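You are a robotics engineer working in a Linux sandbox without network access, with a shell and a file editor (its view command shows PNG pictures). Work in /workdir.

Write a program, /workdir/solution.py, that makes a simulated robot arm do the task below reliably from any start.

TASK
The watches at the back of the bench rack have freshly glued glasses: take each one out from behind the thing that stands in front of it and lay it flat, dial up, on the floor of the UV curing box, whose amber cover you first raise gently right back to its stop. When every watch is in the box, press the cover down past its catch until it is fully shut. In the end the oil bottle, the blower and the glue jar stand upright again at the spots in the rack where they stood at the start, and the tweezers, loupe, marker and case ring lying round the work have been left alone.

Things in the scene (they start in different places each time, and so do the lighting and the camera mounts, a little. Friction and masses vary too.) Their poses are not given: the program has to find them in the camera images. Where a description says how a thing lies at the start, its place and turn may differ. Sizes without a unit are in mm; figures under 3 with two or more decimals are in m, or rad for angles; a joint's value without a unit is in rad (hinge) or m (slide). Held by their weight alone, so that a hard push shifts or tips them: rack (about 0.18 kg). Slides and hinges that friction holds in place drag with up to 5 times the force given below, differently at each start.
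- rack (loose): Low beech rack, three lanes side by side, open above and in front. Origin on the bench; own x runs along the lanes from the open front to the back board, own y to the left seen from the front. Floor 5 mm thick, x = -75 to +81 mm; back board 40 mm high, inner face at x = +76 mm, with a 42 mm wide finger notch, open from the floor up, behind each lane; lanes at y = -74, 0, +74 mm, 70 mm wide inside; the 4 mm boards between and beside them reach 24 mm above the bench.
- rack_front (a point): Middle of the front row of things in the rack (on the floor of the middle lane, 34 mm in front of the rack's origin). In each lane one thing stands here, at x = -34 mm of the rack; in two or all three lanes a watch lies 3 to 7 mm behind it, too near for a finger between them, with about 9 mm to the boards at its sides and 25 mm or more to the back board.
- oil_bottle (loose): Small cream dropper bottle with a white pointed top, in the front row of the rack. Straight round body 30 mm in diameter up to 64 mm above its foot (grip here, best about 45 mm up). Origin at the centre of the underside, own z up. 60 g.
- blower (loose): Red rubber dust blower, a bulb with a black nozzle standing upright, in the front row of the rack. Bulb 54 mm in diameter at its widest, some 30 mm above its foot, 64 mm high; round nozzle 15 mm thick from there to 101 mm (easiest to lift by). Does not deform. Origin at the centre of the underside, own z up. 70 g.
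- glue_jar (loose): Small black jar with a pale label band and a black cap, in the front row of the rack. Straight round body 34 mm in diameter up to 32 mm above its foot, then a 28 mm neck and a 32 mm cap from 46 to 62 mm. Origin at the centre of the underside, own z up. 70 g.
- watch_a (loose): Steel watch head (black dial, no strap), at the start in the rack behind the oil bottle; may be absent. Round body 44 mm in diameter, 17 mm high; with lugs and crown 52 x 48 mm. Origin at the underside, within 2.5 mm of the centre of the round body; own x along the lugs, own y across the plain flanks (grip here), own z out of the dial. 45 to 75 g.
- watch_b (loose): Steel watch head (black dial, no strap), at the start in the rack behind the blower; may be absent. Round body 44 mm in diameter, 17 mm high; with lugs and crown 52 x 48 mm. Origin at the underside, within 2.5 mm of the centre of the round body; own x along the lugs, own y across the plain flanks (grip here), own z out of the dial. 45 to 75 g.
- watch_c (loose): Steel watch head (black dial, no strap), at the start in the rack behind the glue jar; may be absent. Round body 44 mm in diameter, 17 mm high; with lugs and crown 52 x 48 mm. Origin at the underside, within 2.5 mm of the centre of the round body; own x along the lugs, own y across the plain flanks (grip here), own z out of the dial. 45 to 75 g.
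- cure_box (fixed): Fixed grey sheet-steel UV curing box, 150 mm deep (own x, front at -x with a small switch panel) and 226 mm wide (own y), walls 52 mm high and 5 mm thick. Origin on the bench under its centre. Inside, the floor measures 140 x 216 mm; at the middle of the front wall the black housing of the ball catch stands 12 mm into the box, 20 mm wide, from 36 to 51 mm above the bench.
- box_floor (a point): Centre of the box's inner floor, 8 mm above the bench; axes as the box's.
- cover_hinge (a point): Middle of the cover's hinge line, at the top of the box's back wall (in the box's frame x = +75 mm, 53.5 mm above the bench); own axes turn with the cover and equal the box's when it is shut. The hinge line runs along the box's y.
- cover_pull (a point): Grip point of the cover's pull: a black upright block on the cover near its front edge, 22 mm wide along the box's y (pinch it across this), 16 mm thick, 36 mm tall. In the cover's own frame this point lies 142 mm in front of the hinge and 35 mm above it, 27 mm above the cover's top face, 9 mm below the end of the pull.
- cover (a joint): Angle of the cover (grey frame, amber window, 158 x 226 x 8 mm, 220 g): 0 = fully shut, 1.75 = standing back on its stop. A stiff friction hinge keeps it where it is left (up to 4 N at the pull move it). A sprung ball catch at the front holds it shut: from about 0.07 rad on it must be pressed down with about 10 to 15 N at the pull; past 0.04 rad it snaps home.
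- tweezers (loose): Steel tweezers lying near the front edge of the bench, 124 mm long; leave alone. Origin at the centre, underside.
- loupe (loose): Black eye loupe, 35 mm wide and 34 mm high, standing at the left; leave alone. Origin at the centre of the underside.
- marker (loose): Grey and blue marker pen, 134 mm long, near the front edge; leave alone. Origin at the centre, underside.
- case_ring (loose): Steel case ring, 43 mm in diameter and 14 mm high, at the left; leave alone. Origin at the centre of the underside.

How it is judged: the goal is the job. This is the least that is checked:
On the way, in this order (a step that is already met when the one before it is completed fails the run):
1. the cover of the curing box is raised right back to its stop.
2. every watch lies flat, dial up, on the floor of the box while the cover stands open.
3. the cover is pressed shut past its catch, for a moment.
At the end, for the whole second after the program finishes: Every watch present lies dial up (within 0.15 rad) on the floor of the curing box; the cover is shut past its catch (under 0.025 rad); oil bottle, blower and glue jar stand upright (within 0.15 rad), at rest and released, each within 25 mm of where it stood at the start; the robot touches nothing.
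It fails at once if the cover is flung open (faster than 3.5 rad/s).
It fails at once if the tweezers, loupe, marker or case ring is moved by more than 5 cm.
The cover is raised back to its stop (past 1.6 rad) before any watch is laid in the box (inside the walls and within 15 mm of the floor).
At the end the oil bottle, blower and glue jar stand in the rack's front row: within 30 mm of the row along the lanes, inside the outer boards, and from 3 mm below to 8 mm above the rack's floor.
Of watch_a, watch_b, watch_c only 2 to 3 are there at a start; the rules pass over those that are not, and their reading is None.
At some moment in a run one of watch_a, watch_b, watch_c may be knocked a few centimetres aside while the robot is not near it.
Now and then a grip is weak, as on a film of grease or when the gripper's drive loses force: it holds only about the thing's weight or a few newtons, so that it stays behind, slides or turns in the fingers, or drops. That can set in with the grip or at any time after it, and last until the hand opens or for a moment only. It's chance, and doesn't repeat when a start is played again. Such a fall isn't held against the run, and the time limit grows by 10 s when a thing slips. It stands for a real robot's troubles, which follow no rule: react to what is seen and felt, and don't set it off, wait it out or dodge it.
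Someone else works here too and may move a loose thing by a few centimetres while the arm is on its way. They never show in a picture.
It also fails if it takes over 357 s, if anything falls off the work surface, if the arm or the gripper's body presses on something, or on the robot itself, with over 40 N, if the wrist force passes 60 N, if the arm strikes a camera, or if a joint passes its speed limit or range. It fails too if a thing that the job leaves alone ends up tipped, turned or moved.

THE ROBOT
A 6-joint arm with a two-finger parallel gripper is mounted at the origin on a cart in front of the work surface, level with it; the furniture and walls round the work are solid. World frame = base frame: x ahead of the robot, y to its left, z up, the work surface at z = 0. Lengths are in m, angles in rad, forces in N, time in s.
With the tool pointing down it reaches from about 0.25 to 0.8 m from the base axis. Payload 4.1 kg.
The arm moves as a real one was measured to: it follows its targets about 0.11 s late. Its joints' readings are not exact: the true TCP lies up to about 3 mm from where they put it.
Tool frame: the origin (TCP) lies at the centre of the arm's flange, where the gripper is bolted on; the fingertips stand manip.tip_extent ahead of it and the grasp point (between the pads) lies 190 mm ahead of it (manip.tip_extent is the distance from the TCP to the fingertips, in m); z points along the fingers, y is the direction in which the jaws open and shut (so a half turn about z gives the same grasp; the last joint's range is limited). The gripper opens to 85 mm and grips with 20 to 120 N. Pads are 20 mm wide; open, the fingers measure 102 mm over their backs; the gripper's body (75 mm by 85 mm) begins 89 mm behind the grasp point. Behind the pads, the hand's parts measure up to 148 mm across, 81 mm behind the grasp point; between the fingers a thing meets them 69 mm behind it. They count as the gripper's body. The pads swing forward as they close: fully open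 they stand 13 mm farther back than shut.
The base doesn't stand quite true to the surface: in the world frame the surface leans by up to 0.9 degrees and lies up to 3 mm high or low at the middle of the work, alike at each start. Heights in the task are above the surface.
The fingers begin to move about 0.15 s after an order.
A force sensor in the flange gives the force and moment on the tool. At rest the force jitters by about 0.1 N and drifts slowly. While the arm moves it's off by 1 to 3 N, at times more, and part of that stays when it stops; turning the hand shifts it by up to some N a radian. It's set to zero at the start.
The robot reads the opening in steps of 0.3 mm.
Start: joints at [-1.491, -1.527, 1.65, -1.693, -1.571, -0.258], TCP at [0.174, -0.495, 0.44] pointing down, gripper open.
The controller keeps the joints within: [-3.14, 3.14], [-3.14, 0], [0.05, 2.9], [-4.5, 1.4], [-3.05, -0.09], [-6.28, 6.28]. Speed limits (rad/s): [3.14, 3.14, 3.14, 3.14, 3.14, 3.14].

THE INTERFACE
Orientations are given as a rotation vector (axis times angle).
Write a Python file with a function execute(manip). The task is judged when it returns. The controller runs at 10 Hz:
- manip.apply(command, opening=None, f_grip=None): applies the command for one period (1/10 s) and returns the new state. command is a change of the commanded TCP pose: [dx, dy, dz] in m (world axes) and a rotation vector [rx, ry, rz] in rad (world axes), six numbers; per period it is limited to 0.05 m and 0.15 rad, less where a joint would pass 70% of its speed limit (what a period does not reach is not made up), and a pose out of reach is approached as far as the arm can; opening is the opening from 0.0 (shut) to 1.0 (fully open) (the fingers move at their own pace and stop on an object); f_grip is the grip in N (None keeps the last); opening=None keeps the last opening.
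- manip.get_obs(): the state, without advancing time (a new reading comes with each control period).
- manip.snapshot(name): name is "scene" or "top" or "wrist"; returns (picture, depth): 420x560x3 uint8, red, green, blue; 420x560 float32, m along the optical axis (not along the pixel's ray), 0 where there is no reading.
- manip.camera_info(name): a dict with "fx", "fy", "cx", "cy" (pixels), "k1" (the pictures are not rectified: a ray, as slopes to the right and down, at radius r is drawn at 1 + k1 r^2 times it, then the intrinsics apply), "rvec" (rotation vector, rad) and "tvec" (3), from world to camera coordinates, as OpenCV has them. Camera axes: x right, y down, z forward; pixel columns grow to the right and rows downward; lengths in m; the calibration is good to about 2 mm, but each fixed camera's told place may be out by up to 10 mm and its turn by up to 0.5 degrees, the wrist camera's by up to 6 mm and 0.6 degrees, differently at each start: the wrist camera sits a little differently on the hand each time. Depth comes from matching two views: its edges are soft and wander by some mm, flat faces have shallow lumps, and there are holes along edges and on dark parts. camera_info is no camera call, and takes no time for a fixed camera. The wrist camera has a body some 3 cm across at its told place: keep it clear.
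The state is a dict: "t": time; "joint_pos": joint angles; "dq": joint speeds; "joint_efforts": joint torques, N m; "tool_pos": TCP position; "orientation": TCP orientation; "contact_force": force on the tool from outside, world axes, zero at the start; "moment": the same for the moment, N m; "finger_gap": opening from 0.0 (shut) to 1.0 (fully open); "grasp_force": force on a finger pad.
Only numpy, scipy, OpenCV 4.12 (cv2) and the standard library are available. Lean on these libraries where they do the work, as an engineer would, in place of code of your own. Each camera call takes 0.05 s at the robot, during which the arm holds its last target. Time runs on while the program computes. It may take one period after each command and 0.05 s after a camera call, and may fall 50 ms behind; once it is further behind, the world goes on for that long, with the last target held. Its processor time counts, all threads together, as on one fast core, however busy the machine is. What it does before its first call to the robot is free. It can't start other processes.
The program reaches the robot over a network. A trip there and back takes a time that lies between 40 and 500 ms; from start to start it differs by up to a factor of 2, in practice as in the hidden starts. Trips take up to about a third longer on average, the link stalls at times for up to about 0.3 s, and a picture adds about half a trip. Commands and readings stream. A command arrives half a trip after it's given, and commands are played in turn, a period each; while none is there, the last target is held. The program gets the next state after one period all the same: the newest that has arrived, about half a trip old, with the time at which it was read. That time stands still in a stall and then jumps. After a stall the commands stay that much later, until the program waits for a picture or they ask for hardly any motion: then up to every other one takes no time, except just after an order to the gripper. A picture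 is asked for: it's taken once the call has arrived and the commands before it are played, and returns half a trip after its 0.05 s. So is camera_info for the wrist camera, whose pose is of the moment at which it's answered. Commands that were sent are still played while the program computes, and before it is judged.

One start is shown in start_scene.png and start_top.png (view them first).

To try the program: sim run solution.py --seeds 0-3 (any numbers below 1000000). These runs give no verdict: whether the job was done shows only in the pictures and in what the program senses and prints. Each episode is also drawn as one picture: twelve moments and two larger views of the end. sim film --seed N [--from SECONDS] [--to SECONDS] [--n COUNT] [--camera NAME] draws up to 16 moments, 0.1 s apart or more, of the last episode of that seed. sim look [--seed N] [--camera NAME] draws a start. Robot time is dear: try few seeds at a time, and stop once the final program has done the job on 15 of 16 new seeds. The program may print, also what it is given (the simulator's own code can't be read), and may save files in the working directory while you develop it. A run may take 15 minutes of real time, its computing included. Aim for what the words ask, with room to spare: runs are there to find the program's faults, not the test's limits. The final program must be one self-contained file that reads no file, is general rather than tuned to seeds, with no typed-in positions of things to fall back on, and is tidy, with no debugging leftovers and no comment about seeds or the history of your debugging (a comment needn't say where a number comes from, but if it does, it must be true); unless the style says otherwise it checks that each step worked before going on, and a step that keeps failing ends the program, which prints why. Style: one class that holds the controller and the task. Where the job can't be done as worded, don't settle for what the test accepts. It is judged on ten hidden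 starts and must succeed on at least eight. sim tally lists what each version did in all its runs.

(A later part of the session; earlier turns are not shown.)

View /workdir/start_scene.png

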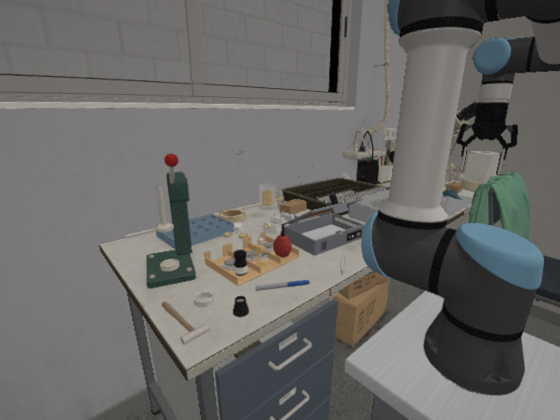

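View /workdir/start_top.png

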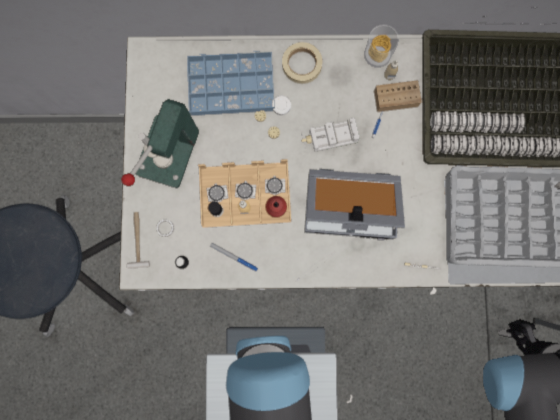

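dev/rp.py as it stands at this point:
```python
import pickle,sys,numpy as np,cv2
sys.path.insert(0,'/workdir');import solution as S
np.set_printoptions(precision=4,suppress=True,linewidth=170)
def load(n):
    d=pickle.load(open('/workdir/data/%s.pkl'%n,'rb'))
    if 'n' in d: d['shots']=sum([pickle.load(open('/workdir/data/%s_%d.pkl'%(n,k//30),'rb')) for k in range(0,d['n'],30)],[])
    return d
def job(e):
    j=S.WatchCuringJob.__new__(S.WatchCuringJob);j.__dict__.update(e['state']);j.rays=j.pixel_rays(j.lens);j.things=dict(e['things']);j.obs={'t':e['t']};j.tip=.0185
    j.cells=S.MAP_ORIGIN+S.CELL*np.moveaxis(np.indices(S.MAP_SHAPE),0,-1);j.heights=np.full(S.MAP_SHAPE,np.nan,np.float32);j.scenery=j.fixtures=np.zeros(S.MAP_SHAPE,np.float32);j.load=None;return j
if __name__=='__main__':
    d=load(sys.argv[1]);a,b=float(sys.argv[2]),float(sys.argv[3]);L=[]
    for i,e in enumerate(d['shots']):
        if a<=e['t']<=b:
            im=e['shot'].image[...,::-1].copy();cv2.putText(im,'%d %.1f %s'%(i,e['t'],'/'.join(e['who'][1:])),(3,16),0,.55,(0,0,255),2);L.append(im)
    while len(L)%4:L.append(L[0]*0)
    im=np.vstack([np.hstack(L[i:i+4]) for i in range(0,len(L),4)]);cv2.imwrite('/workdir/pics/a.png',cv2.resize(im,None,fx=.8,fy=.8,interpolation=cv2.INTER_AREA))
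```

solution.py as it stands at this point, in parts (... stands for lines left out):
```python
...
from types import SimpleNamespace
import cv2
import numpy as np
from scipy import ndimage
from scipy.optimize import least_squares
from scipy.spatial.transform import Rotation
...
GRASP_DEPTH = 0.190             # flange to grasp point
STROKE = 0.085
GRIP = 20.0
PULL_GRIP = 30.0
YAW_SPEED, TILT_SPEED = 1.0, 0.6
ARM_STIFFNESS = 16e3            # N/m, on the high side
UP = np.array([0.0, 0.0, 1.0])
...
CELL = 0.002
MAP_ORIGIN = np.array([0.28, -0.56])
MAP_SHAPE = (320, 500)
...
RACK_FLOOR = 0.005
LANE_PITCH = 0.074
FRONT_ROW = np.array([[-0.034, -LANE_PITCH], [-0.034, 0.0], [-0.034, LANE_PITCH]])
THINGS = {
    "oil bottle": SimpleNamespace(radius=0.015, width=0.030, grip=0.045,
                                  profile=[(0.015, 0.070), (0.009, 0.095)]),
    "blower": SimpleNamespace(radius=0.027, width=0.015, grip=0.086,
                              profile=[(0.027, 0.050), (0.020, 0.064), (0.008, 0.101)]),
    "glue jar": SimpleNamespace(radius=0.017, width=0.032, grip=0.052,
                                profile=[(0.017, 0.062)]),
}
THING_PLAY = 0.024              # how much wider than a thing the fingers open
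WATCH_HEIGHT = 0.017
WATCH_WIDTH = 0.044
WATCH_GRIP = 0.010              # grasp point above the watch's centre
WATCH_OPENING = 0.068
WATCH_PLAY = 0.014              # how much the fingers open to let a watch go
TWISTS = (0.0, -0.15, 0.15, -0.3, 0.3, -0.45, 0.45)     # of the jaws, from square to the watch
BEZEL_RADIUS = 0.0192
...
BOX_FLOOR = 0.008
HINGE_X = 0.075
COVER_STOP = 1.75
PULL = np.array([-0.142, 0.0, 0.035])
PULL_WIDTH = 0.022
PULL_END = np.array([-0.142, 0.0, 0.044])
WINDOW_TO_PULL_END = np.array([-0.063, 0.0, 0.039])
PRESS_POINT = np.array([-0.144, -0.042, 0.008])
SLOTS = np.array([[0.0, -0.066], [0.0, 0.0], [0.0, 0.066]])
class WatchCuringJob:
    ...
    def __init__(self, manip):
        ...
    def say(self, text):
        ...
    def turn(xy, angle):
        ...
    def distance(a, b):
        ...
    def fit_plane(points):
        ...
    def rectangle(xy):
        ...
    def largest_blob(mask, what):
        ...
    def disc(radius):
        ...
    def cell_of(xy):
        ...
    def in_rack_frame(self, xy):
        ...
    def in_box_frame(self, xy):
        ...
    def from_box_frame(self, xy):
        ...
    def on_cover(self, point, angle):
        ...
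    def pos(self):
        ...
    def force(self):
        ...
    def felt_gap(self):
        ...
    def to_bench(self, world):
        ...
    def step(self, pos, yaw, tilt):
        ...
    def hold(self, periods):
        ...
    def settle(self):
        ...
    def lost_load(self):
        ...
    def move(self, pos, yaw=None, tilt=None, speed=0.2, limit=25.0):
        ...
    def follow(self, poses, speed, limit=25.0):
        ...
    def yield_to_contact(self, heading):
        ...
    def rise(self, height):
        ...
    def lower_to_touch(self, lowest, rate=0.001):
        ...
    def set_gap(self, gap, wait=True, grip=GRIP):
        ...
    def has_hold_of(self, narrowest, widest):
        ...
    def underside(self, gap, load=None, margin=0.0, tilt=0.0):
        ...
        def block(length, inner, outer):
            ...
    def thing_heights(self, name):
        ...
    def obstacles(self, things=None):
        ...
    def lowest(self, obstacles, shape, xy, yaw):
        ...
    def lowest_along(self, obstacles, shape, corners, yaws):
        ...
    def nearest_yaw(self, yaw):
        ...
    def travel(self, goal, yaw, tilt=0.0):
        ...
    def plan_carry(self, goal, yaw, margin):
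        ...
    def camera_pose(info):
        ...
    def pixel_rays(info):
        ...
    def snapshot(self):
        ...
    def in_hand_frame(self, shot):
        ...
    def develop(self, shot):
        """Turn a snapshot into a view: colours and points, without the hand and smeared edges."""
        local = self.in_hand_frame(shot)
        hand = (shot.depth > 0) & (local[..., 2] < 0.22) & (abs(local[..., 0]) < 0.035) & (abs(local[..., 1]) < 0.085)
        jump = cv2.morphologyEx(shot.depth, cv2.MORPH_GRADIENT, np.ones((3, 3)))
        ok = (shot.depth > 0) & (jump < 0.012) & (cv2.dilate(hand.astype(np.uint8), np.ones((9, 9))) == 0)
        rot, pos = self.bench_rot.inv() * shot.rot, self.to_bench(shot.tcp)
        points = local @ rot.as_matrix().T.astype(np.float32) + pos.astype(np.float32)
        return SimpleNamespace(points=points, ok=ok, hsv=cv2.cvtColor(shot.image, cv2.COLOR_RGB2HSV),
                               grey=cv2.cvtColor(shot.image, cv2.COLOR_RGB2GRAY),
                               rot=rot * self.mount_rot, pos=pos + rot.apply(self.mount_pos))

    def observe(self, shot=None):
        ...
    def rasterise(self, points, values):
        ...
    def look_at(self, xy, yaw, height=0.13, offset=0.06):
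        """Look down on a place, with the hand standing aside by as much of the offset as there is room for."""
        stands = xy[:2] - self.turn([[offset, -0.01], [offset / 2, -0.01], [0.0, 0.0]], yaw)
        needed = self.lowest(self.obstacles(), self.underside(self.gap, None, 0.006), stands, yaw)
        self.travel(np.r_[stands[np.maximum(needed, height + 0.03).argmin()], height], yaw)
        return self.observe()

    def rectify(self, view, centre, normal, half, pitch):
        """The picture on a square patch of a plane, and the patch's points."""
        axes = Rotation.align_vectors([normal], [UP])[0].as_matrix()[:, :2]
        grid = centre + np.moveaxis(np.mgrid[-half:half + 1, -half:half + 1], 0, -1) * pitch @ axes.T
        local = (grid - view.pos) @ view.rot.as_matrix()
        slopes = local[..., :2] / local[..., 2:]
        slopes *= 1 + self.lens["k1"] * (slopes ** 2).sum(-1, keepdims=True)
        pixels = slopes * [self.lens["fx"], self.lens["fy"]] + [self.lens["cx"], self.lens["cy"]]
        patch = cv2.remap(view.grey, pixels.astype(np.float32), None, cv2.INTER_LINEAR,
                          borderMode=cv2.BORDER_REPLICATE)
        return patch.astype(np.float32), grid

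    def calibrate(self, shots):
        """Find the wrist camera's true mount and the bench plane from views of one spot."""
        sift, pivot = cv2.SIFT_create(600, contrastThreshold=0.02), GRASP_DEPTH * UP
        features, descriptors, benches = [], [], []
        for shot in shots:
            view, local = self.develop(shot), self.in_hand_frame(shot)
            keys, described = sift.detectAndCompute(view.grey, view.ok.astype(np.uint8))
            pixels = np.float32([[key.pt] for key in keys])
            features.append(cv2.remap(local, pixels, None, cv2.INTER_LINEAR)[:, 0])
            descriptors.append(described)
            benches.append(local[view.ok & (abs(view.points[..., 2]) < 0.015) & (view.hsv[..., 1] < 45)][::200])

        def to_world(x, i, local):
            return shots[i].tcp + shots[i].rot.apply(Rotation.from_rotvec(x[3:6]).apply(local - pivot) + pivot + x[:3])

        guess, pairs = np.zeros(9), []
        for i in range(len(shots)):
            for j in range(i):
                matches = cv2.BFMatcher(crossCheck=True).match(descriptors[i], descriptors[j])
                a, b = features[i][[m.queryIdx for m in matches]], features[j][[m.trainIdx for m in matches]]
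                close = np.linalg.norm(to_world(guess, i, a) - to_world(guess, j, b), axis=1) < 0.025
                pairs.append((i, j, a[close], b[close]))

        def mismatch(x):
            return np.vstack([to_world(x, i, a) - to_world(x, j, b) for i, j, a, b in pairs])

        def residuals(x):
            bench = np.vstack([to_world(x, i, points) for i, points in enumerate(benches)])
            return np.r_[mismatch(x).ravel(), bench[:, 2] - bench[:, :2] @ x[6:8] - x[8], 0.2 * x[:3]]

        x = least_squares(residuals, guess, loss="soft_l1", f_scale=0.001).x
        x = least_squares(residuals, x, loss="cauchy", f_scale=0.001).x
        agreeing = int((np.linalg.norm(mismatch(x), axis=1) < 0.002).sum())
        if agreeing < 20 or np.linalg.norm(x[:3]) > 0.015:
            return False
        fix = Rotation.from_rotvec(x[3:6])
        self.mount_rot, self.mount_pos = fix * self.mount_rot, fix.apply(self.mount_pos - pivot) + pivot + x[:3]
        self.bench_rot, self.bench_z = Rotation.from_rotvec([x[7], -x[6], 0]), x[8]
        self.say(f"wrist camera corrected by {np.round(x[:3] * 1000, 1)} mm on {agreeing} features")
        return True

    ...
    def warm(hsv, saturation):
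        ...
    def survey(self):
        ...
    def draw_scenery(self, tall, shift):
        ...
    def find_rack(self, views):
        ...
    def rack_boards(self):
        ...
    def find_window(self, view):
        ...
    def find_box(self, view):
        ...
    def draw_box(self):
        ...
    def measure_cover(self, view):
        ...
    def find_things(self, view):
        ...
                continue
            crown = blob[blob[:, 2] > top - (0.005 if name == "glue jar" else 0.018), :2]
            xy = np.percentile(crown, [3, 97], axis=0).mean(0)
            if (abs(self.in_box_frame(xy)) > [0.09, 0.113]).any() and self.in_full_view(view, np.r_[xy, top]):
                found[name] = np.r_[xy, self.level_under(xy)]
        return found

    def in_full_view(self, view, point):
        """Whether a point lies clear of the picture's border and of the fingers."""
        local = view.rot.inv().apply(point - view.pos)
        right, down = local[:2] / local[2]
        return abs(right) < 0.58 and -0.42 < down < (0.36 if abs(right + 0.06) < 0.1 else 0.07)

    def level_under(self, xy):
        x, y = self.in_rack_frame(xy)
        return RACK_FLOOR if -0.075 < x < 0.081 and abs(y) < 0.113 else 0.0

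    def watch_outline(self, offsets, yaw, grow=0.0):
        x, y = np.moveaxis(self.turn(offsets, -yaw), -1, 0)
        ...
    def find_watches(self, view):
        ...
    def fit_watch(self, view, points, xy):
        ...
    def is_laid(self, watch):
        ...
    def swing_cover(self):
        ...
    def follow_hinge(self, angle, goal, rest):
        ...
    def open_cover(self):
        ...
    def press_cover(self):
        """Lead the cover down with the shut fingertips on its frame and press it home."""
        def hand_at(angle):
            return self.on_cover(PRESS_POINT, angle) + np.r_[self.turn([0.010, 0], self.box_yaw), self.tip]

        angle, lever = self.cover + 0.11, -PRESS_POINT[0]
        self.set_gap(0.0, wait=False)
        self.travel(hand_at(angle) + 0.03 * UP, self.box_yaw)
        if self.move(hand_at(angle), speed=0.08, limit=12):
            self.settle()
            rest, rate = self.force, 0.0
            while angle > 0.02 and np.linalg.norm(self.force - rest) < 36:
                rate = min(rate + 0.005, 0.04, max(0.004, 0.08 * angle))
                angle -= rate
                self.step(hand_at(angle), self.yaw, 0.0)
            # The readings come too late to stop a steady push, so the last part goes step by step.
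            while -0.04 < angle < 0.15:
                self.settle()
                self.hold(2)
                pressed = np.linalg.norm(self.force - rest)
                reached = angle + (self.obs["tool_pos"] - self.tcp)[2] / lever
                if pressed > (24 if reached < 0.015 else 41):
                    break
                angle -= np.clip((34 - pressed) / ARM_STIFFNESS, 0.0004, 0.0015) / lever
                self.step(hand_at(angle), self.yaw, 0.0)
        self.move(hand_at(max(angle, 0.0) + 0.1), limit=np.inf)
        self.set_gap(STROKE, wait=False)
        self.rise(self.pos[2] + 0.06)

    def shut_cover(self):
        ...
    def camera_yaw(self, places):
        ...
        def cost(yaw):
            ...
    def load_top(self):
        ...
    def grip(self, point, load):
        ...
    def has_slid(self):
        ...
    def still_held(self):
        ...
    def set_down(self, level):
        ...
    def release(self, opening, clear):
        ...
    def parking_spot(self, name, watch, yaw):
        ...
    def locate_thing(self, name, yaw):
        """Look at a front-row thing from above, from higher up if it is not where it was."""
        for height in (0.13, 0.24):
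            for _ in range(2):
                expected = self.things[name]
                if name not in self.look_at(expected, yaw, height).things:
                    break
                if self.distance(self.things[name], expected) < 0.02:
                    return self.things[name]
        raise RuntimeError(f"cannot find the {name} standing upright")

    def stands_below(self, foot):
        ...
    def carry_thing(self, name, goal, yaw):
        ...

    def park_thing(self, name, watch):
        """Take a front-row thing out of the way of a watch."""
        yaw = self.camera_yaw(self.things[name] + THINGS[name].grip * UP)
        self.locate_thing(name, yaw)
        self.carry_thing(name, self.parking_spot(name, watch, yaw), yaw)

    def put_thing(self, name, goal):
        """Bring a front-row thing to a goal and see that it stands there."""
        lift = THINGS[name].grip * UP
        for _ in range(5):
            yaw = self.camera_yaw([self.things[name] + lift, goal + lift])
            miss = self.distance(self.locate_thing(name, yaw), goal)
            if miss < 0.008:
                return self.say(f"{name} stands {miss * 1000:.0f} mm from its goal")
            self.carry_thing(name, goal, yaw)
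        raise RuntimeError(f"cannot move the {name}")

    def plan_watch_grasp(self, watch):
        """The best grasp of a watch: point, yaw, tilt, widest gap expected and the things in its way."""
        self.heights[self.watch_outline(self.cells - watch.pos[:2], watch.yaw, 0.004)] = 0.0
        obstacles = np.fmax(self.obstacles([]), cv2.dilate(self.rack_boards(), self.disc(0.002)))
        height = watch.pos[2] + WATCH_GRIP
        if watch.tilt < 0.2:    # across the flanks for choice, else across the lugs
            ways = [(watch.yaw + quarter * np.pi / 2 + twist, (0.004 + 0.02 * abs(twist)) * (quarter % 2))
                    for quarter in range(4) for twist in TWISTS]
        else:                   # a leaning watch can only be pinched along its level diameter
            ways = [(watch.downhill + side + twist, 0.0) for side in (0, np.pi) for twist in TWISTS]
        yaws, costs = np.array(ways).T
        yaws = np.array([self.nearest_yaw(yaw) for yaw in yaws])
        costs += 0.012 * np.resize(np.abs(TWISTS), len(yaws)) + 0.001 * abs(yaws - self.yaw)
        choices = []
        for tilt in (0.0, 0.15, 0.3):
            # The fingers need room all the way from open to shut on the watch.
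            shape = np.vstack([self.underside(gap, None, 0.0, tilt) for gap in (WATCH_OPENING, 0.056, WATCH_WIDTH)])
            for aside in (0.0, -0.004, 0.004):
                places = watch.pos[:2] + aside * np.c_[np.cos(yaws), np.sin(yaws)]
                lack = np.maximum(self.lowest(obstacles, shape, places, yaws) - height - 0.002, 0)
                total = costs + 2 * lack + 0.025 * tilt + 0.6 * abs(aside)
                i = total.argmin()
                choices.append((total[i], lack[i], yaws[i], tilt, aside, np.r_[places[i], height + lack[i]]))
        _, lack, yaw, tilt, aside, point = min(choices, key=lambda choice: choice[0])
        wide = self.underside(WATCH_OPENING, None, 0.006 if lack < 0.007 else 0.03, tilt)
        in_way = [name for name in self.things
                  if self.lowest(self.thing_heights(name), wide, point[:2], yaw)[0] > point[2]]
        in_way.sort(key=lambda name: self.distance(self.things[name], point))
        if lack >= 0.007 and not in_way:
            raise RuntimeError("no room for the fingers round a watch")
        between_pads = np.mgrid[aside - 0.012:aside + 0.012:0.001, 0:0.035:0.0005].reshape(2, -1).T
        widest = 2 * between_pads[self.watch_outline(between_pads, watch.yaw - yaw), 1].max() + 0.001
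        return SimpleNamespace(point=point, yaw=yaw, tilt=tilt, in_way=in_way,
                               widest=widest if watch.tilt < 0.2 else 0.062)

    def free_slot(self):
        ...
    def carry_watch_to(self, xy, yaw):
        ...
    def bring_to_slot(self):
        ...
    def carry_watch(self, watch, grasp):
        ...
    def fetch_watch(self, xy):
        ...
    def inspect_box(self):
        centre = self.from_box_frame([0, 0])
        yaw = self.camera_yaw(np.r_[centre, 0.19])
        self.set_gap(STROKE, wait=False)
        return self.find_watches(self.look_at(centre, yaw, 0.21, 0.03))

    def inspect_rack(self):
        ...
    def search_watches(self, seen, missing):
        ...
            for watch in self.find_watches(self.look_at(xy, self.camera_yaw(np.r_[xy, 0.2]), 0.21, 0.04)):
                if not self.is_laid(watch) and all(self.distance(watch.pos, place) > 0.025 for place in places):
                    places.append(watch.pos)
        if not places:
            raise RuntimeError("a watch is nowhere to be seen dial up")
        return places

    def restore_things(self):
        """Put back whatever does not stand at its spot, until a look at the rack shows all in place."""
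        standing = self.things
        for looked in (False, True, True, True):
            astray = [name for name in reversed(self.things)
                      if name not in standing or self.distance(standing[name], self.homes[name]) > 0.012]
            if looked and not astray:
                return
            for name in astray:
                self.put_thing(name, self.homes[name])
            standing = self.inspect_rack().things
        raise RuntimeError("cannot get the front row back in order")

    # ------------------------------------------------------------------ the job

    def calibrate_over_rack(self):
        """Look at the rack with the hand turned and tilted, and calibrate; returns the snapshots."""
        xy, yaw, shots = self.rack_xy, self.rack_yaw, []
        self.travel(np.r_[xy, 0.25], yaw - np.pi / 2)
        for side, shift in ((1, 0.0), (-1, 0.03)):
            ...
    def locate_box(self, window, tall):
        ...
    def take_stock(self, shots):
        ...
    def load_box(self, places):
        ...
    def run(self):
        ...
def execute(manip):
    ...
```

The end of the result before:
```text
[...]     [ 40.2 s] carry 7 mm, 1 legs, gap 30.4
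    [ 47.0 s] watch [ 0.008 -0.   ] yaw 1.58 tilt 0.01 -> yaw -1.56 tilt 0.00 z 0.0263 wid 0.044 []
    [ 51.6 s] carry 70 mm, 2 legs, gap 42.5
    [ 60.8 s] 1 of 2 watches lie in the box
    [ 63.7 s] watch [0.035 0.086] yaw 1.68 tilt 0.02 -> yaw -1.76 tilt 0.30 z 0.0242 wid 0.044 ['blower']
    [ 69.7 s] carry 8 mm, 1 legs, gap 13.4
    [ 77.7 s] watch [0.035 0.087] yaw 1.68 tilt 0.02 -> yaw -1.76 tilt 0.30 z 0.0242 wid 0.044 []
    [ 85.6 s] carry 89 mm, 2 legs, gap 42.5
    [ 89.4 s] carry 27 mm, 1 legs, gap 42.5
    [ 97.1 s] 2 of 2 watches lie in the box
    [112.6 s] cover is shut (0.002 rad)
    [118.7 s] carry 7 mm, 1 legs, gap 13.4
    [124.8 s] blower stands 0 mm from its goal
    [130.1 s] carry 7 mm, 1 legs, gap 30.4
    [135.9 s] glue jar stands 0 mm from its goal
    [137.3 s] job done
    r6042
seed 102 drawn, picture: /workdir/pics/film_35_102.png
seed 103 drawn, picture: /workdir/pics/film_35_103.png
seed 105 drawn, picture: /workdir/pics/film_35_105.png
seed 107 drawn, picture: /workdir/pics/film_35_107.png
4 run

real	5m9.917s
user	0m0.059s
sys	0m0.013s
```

```bash
cd /workdir; python3 dev/rp.py r6489 136 147; cp pics/a.png pics/b.png; cat > dev/c4.py <<'E'
import sys;sys.path.insert(0,'/workdir/dev')
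from rp import *
ims=[]
for n,t in (('r6404',47.2),('r6489',48.1),('r6042',46.9),('r6404',76.9)):
    d=load(n);e=min(d['shots'],key=lambda e:abs(e['t']-t));j=job(e);v=j.observe(e['shot']);W=j.find_watches(v)
    g=j.to_bench(e['shot'].tcp);w=min(W,key=lambda w:j.distance(w.pos,v.pos));gr=j.plan_watch_grasp(w);print(n,gr.point[2],w.pos)
    i,k=j.cell_of(w.pos);H=j.heights[i-28:i+29,k-28:k+29][::-1,::-1]
    ims.append(cv2.resize(cv2.applyColorMap(np.clip(np.nan_to_num(H)/.025*255,0,255).astype(np.uint8),cv2.COLORMAP_TURBO),None,fx=7,fy=7,interpolation=0))
cv2.imwrite('pics/a.png',np.hstack(ims))
E
python3 dev/c4.py
```

View /workdir/pics/a.png

View /workdir/pics/b.png

```text
r6404 0.028201162014647577 [ 0.5795 -0.1748  0.0141]
r6489 0.025203346405669305 [0.524  0.1155 0.0141]
r6042 0.026331572924300287 [0.549  0.1044 0.0142]
r6404 0.02483189025942907 [ 0.5666 -0.3152  0.0141]
```

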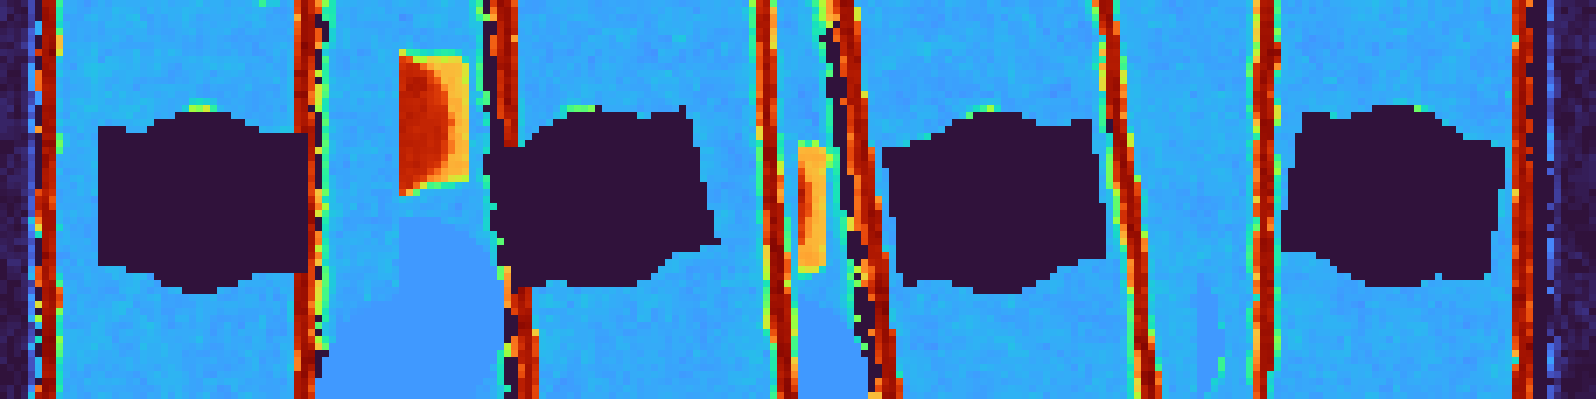

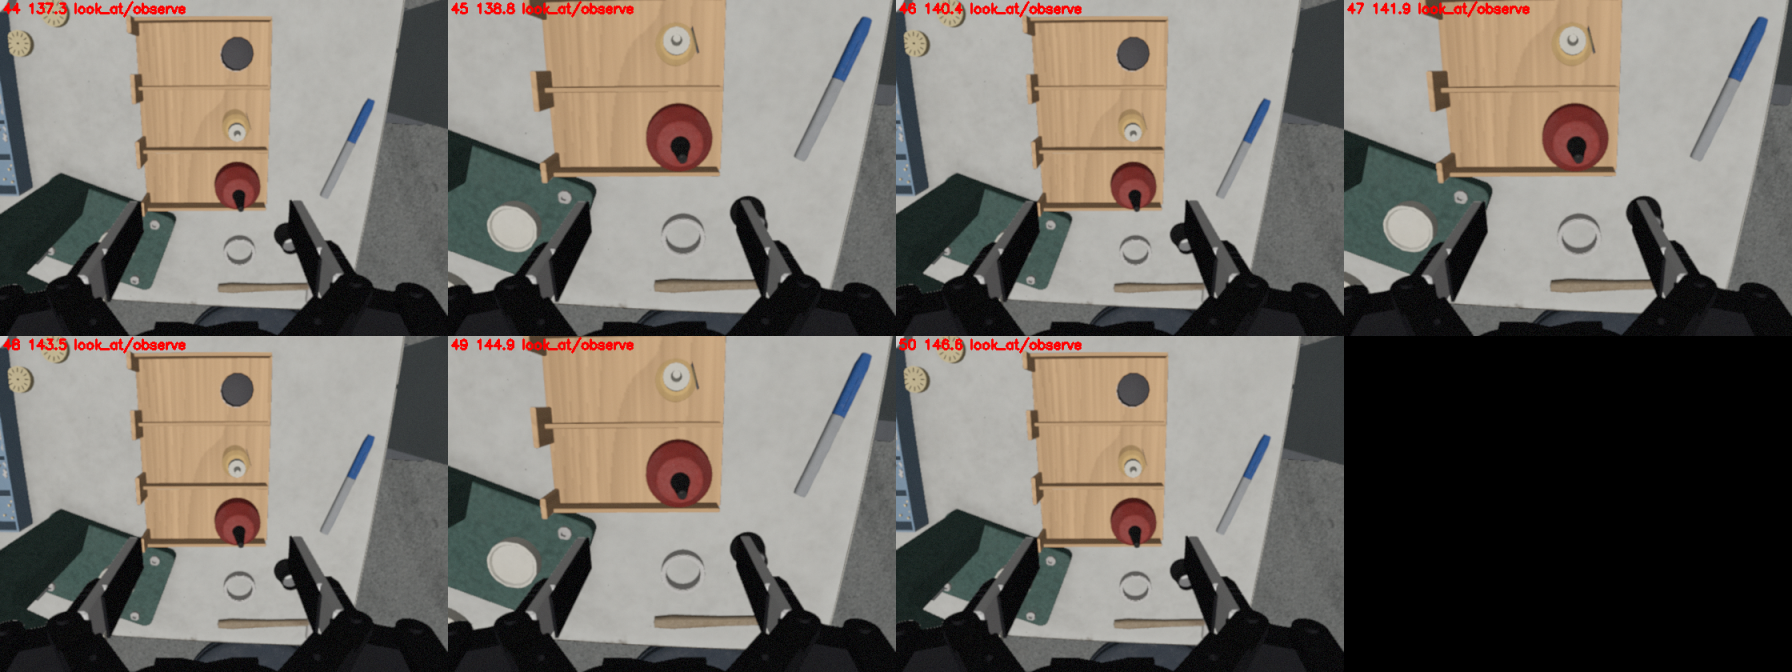

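```bash
cd /workdir; python3 - <<'E'
s=open('solution.py').read()
def rep(a,b):
    global s
    assert s.count(a)==1,a
    s=s.replace(a,b)
def between(a,b,new):
    global s
    i=s.index(a);j=s.index(b,i);s=s[:i]+new+s[j:]
rep("""        self.heights[self.watch_outline(self.cells - watch.pos[:2], watch.yaw, 0.004)] = 0.0
""","""        itself = self.watch_outline(self.cells - watch.pos[:2], watch.yaw, 0.004)
        self.heights[itself | (self.distance(self.cells, watch.pos) < 0.030)] = 0.0         # with its crown
""")
rep("""        ok = (shot.depth > 0) & (jump < 0.012) & (cv2.dilate(hand.astype(np.uint8), np.ones((9, 9))) == 0)
""","""        hand = cv2.dilate(hand.astype(np.uint8), np.ones((9, 9))) > 0
        ok = (shot.depth > 0) & (jump < 0.012) & ~hand
""")
rep("SimpleNamespace(points=points, ok=ok, hsv","SimpleNamespace(points=points, ok=ok, hand=hand, hsv")
between("    def rectify","    def calibrate(",'''    def project(self, view, points):
        """Pixel column and row of points."""
        local = (points - view.pos) @ view.rot.as_matrix()
        slopes = local[..., :2] / local[..., 2:]
        slopes *= 1 + self.lens["k1"] * (slopes ** 2).sum(-1, keepdims=True)
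        return slopes * [self.lens["fx"], self.lens["fy"]] + [self.lens["cx"], self.lens["cy"]]

    def in_full_view(self, view, point, border=24):
        """Whether a point lies some pixels clear of the picture's edge and of the fingers."""
        col, row = self.project(view, point).astype(int)
        rows, cols = view.hand.shape
        return (border <= row < rows - border and border <= col < cols - border
                and not view.hand[row - border:row + border, col - border:col + border].any())

    def rectify(self, view, centre, normal, half, pitch):
        """The picture on a square patch of a plane, and the patch's points."""
        axes = Rotation.align_vectors([normal], [UP])[0].as_matrix()[:, :2]
        grid = centre + np.moveaxis(np.mgrid[-half:half + 1, -half:half + 1], 0, -1) * pitch @ axes.T
        patch = cv2.remap(view.grey, self.project(view, grid).astype(np.float32), None, cv2.INTER_LINEAR,
                          borderMode=cv2.BORDER_REPLICATE)
        return patch.astype(np.float32), grid

''')
i=s.index("    def in_full_view(self, view, point):");j=s.index("    def level_under");s=s[:i]+s[j:]
between("    def put_thing","    def plan_watch_grasp",'''    def put_back(self, name):
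        """See that a front-row thing stands at its spot; returns whether it had to be carried there."""
        home, lift = self.homes[name], THINGS[name].grip * UP
        for tries in range(5):
            yaw = self.camera_yaw([self.things[name] + lift, home + lift])
            miss = self.distance(self.locate_thing(name, yaw), home)
            if miss < 0.008:
                self.say(f"{name} stands {miss * 1000:.0f} mm from its spot")
                return tries > 0
            self.carry_thing(name, home, yaw)
        raise RuntimeError(f"cannot put the {name} back")

''')
between("    def restore_things","    # ------------------------------------------------------------------ the job",'''    def restore_things(self):
        """Put back whatever does not stand at its spot, until a look at the rack shows all in place."""
        def put_back_strays(standing):
            strays = [name for name in reversed(self.things)
                      if name not in standing or self.distance(standing[name], self.homes[name]) > 0.010]
            return [name for name in strays if self.put_back(name)]

        put_back_strays(self.things)
        for _ in range(3):
            if not put_back_strays(self.inspect_rack().things):
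                return
        raise RuntimeError("cannot get the front row back in order")

''')
rep("""        for height in (0.13, 0.24):
            for _ in range(2):
""","""        self.set_gap(STROKE, wait=False)
        for height in (0.13, 0.24):
            for _ in range(2):
""")
open('solution.py','w').write(s)
E
python3 - <<'E'
import sys;sys.path.insert(0,'/workdir/dev')
from rp import *
for n in ('r6489','r6042','r5765','r6404'):
  d=load(n);out=[]
  for e in d['shots']:
    if e['who'][-1]=='observe' and e['state']['hinge'] is not None:
        j=job(e);v=j.develop(e['shot']);T=j.find_things(v)
        out.append('%.0f:%s'%(e['t'],','.join('%s%.0f'%(k[0],1e3*j.distance(p,j.things[k])) for k,p in T.items())))
  print(n,' '.join(out))
E
awk 'length>120{print NR": "length}' solution.py; python3 -m pyflakes solution.py 2>&1 | head -3; sed -n 1,345p solution.py
```

```text
r6489 35:o10 37:o1 48:o4,g1 62: 65:o1,b1 67: 79:b3,o0 90: 96: 115:b3 124: 126:o3,g2 136:o1 137:b2,o2,g1 139:o2 140:b2,o2,g0 142:o2 143:b1,o1,g1 145:o2 147:b2,o2,g0
r6042 35:g2,o4 37:g0 47:g2,o0 61: 64:g1,b2 66: 78:b2,g0 89: 97: 115:b1 125: 127:g1 136:g0 137:b1,g0,o0
r5765 34:b2 35:b2,o3 47:o2 60: 63:o3 65:o1 77:o3 86: 92: 111:o2 122:o1 123:b1 133:b0 135:b0,o2,g1
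r6404 34:g0 35:o3,g1 47:g2 61: 63:o0 65:o1 77:o3 86: 93: 111:o3,b5 122:o1 124:g2 134:o4,g0 135:b2,o4,g1
"""Move the watches from the bench rack into the UV curing box and shut its cover.

Positions are in the bench frame: the world frame levelled to the work surface.
The hand's pose is its grasp point, a yaw (the side the wrist camera is on; the
jaws close across it) and a tilt about the jaw axis. Units are m, rad, N and s.
"""
from types import SimpleNamespace

import cv2
import numpy as np
from scipy import ndimage
from scipy.optimize import least_squares
from scipy.spatial.transform import Rotation

# Hand
GRASP_DEPTH = 0.190             # flange to grasp point
STROKE = 0.085
GRIP = 20.0
PULL_GRIP = 30.0
YAW_SPEED, TILT_SPEED = 1.0, 0.6
ARM_STIFFNESS = 16e3            # N/m, on the high side
UP = np.array([0.0, 0.0, 1.0])

# Height map of the bench
CELL = 0.002
MAP_ORIGIN = np.array([0.28, -0.56])
MAP_SHAPE = (320, 500)

# Rack, front-row things and watches. A profile lists (radius, height) of stacked discs.
RACK_FLOOR = 0.005
LANE_PITCH = 0.074
FRONT_ROW = np.array([[-0.034, -LANE_PITCH], [-0.034, 0.0], [-0.034, LANE_PITCH]])
THINGS = {
    "oil bottle": SimpleNamespace(radius=0.015, width=0.030, grip=0.045,
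                                  profile=[(0.015, 0.070), (0.009, 0.095)]),
    "blower": SimpleNamespace(radius=0.027, width=0.015, grip=0.086,
                              profile=[(0.027, 0.050), (0.020, 0.064), (0.008, 0.101)]),
    "glue jar": SimpleNamespace(radius=0.017, width=0.032, grip=0.052,
                                profile=[(0.017, 0.062)]),
}
THING_PLAY = 0.024              # how much wider than a thing the fingers open
WATCH_HEIGHT = 0.017
WATCH_WIDTH = 0.044
WATCH_GRIP = 0.010              # grasp point above the watch's centre
WATCH_OPENING = 0.068
WATCH_PLAY = 0.014              # how much the fingers open to let a watch go
TWISTS = (0.0, -0.15, 0.15, -0.3, 0.3, -0.45, 0.45)     # of the jaws, from square to the watch
BEZEL_RADIUS = 0.0192

# Curing box; points on the cover are given in its own frame, from the hinge
BOX_FLOOR = 0.008
HINGE_X = 0.075
COVER_STOP = 1.75
PULL = np.array([-0.142, 0.0, 0.035])
PULL_WIDTH = 0.022
PULL_END = np.array([-0.142, 0.0, 0.044])
WINDOW_TO_PULL_END = np.array([-0.063, 0.0, 0.039])
PRESS_POINT = np.array([-0.144, -0.042, 0.008])
SLOTS = np.array([[0.0, -0.066], [0.0, 0.0], [0.0, 0.066]])


class WatchCuringJob:
    """Controller and task. A step that keeps failing raises RuntimeError."""

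    def __init__(self, manip):
        self.manip = manip
        self.obs = manip.get_obs()
        self.tip = manip.tip_extent - GRASP_DEPTH
        self.tcp = np.array(self.obs["tool_pos"], float)
        self.rot = Rotation.from_rotvec(self.obs["orientation"])
        side = self.rot.apply([1, 0, 0])
        self.yaw, self.tilt = np.arctan2(side[1], side[0]), 0.0
        self.gap = STROKE
        self.load = None
        self.bench_rot, self.bench_z = Rotation.identity(), 0.0

        self.lens = manip.camera_info("wrist")
        self.rays = self.pixel_rays(self.lens)
        rot, pos = self.camera_pose(self.lens)
        self.mount_rot = self.rot.inv() * rot
        self.mount_pos = self.rot.inv().apply(pos - self.tcp)

        self.cells = MAP_ORIGIN + CELL * np.moveaxis(np.indices(MAP_SHAPE), 0, -1)
        self.heights = np.full(MAP_SHAPE, np.nan, np.float32)
        self.scenery = self.fixtures = np.zeros(MAP_SHAPE, np.float32)
        self.rack_xy = self.rack_yaw = None
        self.hinge = self.box_yaw = self.cover = None
        self.homes, self.things = {}, {}
        self.laid = 0

    def say(self, text):
        print(f"[{self.obs['t']:5.1f} s] {text}")

    # ------------------------------------------------------------------ geometry

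    @staticmethod
    def turn(xy, angle):
        """Plane vectors turned by an angle."""
        c, s = np.cos(angle), np.sin(angle)
        return np.asarray(xy) @ np.array([[c, s], [-s, c]])

    @staticmethod
    def distance(a, b):
        """Distance seen from above."""
        return np.linalg.norm(np.asarray(a)[..., :2] - np.asarray(b)[..., :2], axis=-1)

    @staticmethod
    def fit_plane(points):
        """Centre and upward normal of the plane through most of the points."""
        for _ in range(3):
            centre = points.mean(0)
            normal = np.linalg.eigh(np.cov(points.T))[1][:, 0]
            error = np.abs((points - centre) @ normal)
            points = points[error <= 3 * np.median(error)]
        return centre, normal * np.sign(normal[2])

    @staticmethod
    def rectangle(xy):
        """Centre of a rectangle lying across the robot's view, and the yaw of its short side."""
        corners = cv2.boxPoints(cv2.minAreaRect((xy * 1000).astype(np.float32))) / 1000
        short = min(corners[1] - corners[0], corners[2] - corners[1], key=np.linalg.norm)
        return corners.mean(0).astype(float), float(np.arctan(short[1] / short[0]))

    @staticmethod
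    def largest_blob(mask, what):
        count, labels, stats, _ = cv2.connectedComponentsWithStats(mask.astype(np.uint8))
        if count < 2 or stats[1:, cv2.CC_STAT_AREA].max() < 300:
            raise RuntimeError(f"cannot see {what}")
        return labels == 1 + stats[1:, cv2.CC_STAT_AREA].argmax()

    @staticmethod
    def disc(radius):
        size = 2 * int(round(radius / CELL)) + 1
        return cv2.getStructuringElement(cv2.MORPH_ELLIPSE, (size, size))

    @staticmethod
    def cell_of(xy):
        index = np.rint((np.asarray(xy)[..., :2] - MAP_ORIGIN) / CELL).astype(int)
        return np.clip(index[..., 0], 0, MAP_SHAPE[0] - 1), np.clip(index[..., 1], 0, MAP_SHAPE[1] - 1)

    def in_rack_frame(self, xy):
        return self.turn(np.asarray(xy)[..., :2] - self.rack_xy, -self.rack_yaw)

    def in_box_frame(self, xy):
        return self.turn(np.asarray(xy)[..., :2] - self.hinge[:2], -self.box_yaw) + [HINGE_X, 0]

    def from_box_frame(self, xy):
        return self.hinge[:2] + self.turn(np.asarray(xy) - [HINGE_X, 0], self.box_yaw)

    def on_cover(self, point, angle):
        return self.hinge + Rotation.from_euler("ZY", [self.box_yaw, angle]).apply(point)

    # ------------------------------------------------------------------ motion

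    @property
    def pos(self):
        """Commanded grasp point."""
        return self.to_bench(self.tcp + self.rot.apply(GRASP_DEPTH * UP))

    @property
    def force(self):
        return np.array(self.obs["contact_force"], float)

    @property
    def felt_gap(self):
        return self.obs["finger_gap"] * STROKE

    def to_bench(self, world):
        return self.bench_rot.inv().apply(world - self.bench_z * UP)

    def step(self, pos, yaw, tilt):
        """Command a hand pose for one period."""
        rot = self.bench_rot * Rotation.from_euler("ZYX", [yaw, tilt, np.pi])
        tcp = self.bench_rot.apply(pos) + self.bench_z * UP - rot.apply(GRASP_DEPTH * UP)
        self.obs = self.manip.apply(np.r_[tcp - self.tcp, (rot * self.rot.inv()).as_rotvec()])
        self.tcp, self.rot, self.yaw, self.tilt = tcp, rot, yaw, tilt

    def hold(self, periods):
        for _ in range(periods):
            self.obs = self.manip.apply(np.zeros(6))

    def settle(self):
        """Wait until the readings show the arm at rest."""
        self.hold(2)
        for _ in range(14):
            error = np.linalg.norm(self.obs["tool_pos"] - self.tcp)
            if error < 0.005 and np.abs(self.obs["dq"]).max() < 0.008:
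                return
            self.hold(1)

    def lost_load(self):
        return self.load is not None and self.felt_gap < self.load.gap - 0.008

    def move(self, pos, yaw=None, tilt=None, speed=0.2, limit=25.0):
        """Smooth straight move that keeps the yaw and tilt unless they are given; see follow."""
        pose = np.r_[pos, self.yaw if yaw is None else yaw, self.tilt if tilt is None else tilt]
        return self.follow([pose], speed, limit)

    def follow(self, poses, speed, limit=25.0):
        """Run through poses (x, y, z, yaw, tilt). Gives up, returning False, on a collision or a lost load."""
        poses = np.vstack([np.r_[self.pos, self.yaw, self.tilt], poses])
        legs = np.diff(poses, axis=0)
        spans = np.max([np.linalg.norm(legs[:, :3], axis=1) / speed,
                        abs(legs[:, 3]) / YAW_SPEED, abs(legs[:, 4]) / TILT_SPEED], axis=0)
        times = np.r_[0, np.cumsum(spans)]
        if times[-1] < 0.003:
            return True
        rest = self.force
        for phase in np.linspace(0, np.pi, int(10 * times[-1]) + 4)[1:]:
            pose = np.array([np.interp(times[-1] * (1 - np.cos(phase)) / 2, times, column) for column in poses.T])
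            self.step(pose[:3], *pose[3:])
            if self.lost_load():
                return False
            if np.linalg.norm(self.force - rest) > limit:
                self.say("unexpected contact")
                self.yield_to_contact(pose[:3] - poses[0, :3])
                return False
        return True

    def yield_to_contact(self, heading):
        """Take the target back to a little short of where the hand really is."""
        goal = self.pos + self.obs["tool_pos"] - self.tcp
        goal -= 0.003 * heading / (np.linalg.norm(heading) + 1e-9)
        for pos in np.linspace(self.pos, goal, int(np.linalg.norm(goal - self.pos) / 0.025) + 2)[1:]:
            self.step(pos, self.yaw, self.tilt)
        self.settle()

    def rise(self, height):
        self.move(np.r_[self.pos[:2], max(height, self.pos[2])], limit=np.inf)

    def lower_to_touch(self, lowest, rate=0.001):
        """Creep down until something is felt or the lowest height is reached."""
        rest, pos = self.force, self.pos
        while pos[2] > lowest and not self.lost_load():
            pos[2] = max(lowest, pos[2] - rate)
            self.step(pos, self.yaw, self.tilt)
            if self.force[2] - rest[2] > 4.0:
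                self.step(pos + (self.obs["tool_pos"] - self.tcp)[2] * UP, self.yaw, self.tilt)
                break
        self.hold(2)

    def set_gap(self, gap, wait=True, grip=GRIP):
        """Order a finger gap and wait until the fingers have reached it or hold something."""
        self.obs = self.manip.apply(np.zeros(6), opening=gap / STROKE, f_grip=grip)
        closing, self.gap = gap < self.gap, gap
        for _ in range(22 if wait else 0):
            before = self.felt_gap
            self.hold(1)
            gripping = closing and self.obs["grasp_force"] > 0.5 * grip and abs(self.felt_gap - before) < 0.0005
            if gripping or abs(self.felt_gap - gap) < 0.002:
                break

    def has_hold_of(self, narrowest, widest):
        """Whether the fingers press firmly on something whose width is in that range."""
        if narrowest - 0.005 < self.felt_gap < widest + 0.0015 and self.obs["grasp_force"] > 0.5 * GRIP:
            return True
        self.say(f"poor grip: {self.felt_gap * 1000:.0f} mm, {self.obs['grasp_force']:.0f} N")
        return False

    # ------------------------------------------------------------------ clearance

    def underside(self, gap, load=None, margin=0.0, tilt=0.0):
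        """Points (x, y, z from the grasp point) on the underside of the hand and its load."""
        half = gap / 2
        tip = self.tip - 0.057 + np.sqrt(0.057 ** 2 - (half - 0.005) ** 2)      # the pads swing on 57 mm links
        x, y = np.mgrid[-0.06:0.124:0.004, -0.096:0.097:0.004]

        def block(length, inner, outer):
            return (abs(x) <= length + margin) & (abs(y) >= inner - margin) & (abs(y) <= outer + margin)

        parts = [(block(0.012, half, half + 0.009), -tip),
                 (block(0.016, half, half + 0.020), 0.030 - tip),
                 (block(0.021, half, half + 0.034), 0.055 - tip),
                 (block(0.021, 0.0, 0.078), 0.064),
                 (np.hypot(x, y) <= 0.047 + margin, 0.085),
                 (np.hypot(x - 0.084, y + 0.010) <= 0.030 + margin, 0.145)]     # camera
        z = np.select(*zip(*parts), np.inf)
        rim = parts[4][0] & (abs(x) > 0.036)        # the wrist overhangs the hand when that is tilted
        points = np.vstack([np.c_[x.ravel(), y.ravel(), z.ravel()][np.isfinite(z.ravel())]]
                           + [np.c_[x[rim], y[rim], np.full(rim.sum(), height)] for height in (0.14, 0.20, 0.26)])
        points = Rotation.from_euler("y", tilt).apply(points)
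        if load is None:
            return points
        if hasattr(load, "lugs"):
            held = self.watch_outline(np.dstack([x, y]), load.lugs, margin + 0.002)
        else:
            held = np.hypot(x, y) <= load.radius + margin
        return np.vstack([points, np.c_[x[held], y[held], np.full(held.sum(), -load.grip)]])

    def thing_heights(self, name):
        """Height map of one front-row thing alone."""
        foot = self.things[name]
        away = self.distance(self.cells, foot)
        return np.max([(away <= radius) * (foot[2] + height) for radius, height in THINGS[name].profile], axis=0)

    def obstacles(self, things=None):
        """Height map of the fixtures, all that was seen and the named front-row things."""
        heights = np.fmax(self.heights, self.fixtures)
        for name in self.things if things is None else things:
            heights = np.fmax(heights, self.thing_heights(name))
        return cv2.dilate(heights, np.ones((3, 3)))

    def lowest(self, obstacles, shape, xy, yaw):
        """How low the grasp point can go at each of the given places and yaws."""
        xy, yaw = np.atleast_2d(xy), np.atleast_1d(yaw)[:, None]
        c, s = np.cos(yaw), np.sin(yaw)
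        offsets = np.dstack([c * shape[:, 0] - s * shape[:, 1], s * shape[:, 0] + c * shape[:, 1]])
        return (obstacles[self.cell_of(xy[:, None] + offsets)] - shape[:, 2]).max(1)

    def lowest_along(self, obstacles, shape, corners, yaws):
        """How low the grasp point can stay along a chain of straight moves."""
        poses = np.c_[corners, yaws]
        legs = [np.linspace(a, b, 2 + int(self.distance(a, b) / 0.008 + abs(b[2] - a[2]) / 0.15))[1:]
                for a, b in zip(poses, poses[1:])]
        poses = np.vstack(legs)
        return self.lowest(obstacles, shape, poses[:, :2], poses[:, 2]).max()

    def nearest_yaw(self, yaw):
        options = [y for y in yaw + 2 * np.pi * np.arange(-2, 3) if abs(y) < 3.6]
        return min(options, key=lambda y: abs(y - self.yaw))

    def travel(self, goal, yaw, tilt=0.0):
        """Take the empty hand over everything in the way to the goal, or to just above it."""
        obstacles = self.obstacles()
        leaving, arriving = (self.underside(self.gap, None, 0.006, t) for t in (self.tilt, tilt))
        height = 0.012 + self.lowest_along(obstacles, np.vstack([leaving, arriving]),
                                           [self.pos[:2], goal[:2]], [self.yaw, yaw])
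        end = max(goal[2], self.lowest(obstacles, arriving, goal[:2], yaw)[0] + 0.012)
        self.rise(height)
        if not (self.move(np.r_[goal[:2], max(height, end)], yaw, tilt, 0.25) and self.move(np.r_[goal[:2], end])):
            raise RuntimeError("the hand ran into something on its way")

    def plan_carry(self, goal, yaw, margin):
        """The lowest way, straight or round one corner, to take the load to the goal."""
        obstacles, shape = self.obstacles(), self.underside(self.gap, self.load, margin, self.tilt)
        start = self.pos[:2]
        across = self.turn(goal - start, np.pi / 2) / (self.distance(goal, start) + 1e-9)
        routes = [([start, goal], [self.yaw, yaw])]
        for share in (0.0, 0.3, 0.5, 0.65, 0.8, 1.0):
            for side in (-0.07, -0.04, -0.02, 0.02, 0.04, 0.07):
                corner = start + share * (goal - start) + side * across
                if corner[0] > 0.40:
                    routes.append(([start, corner, goal], [self.yaw, self.yaw + share * (yaw - self.yaw), yaw]))
        heights = np.array([self.lowest_along(obstacles, shape, *route) for route in routes])
        lengths = np.array([self.distance(c[1:], c[:-1]).sum() for c, _ in routes])
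```

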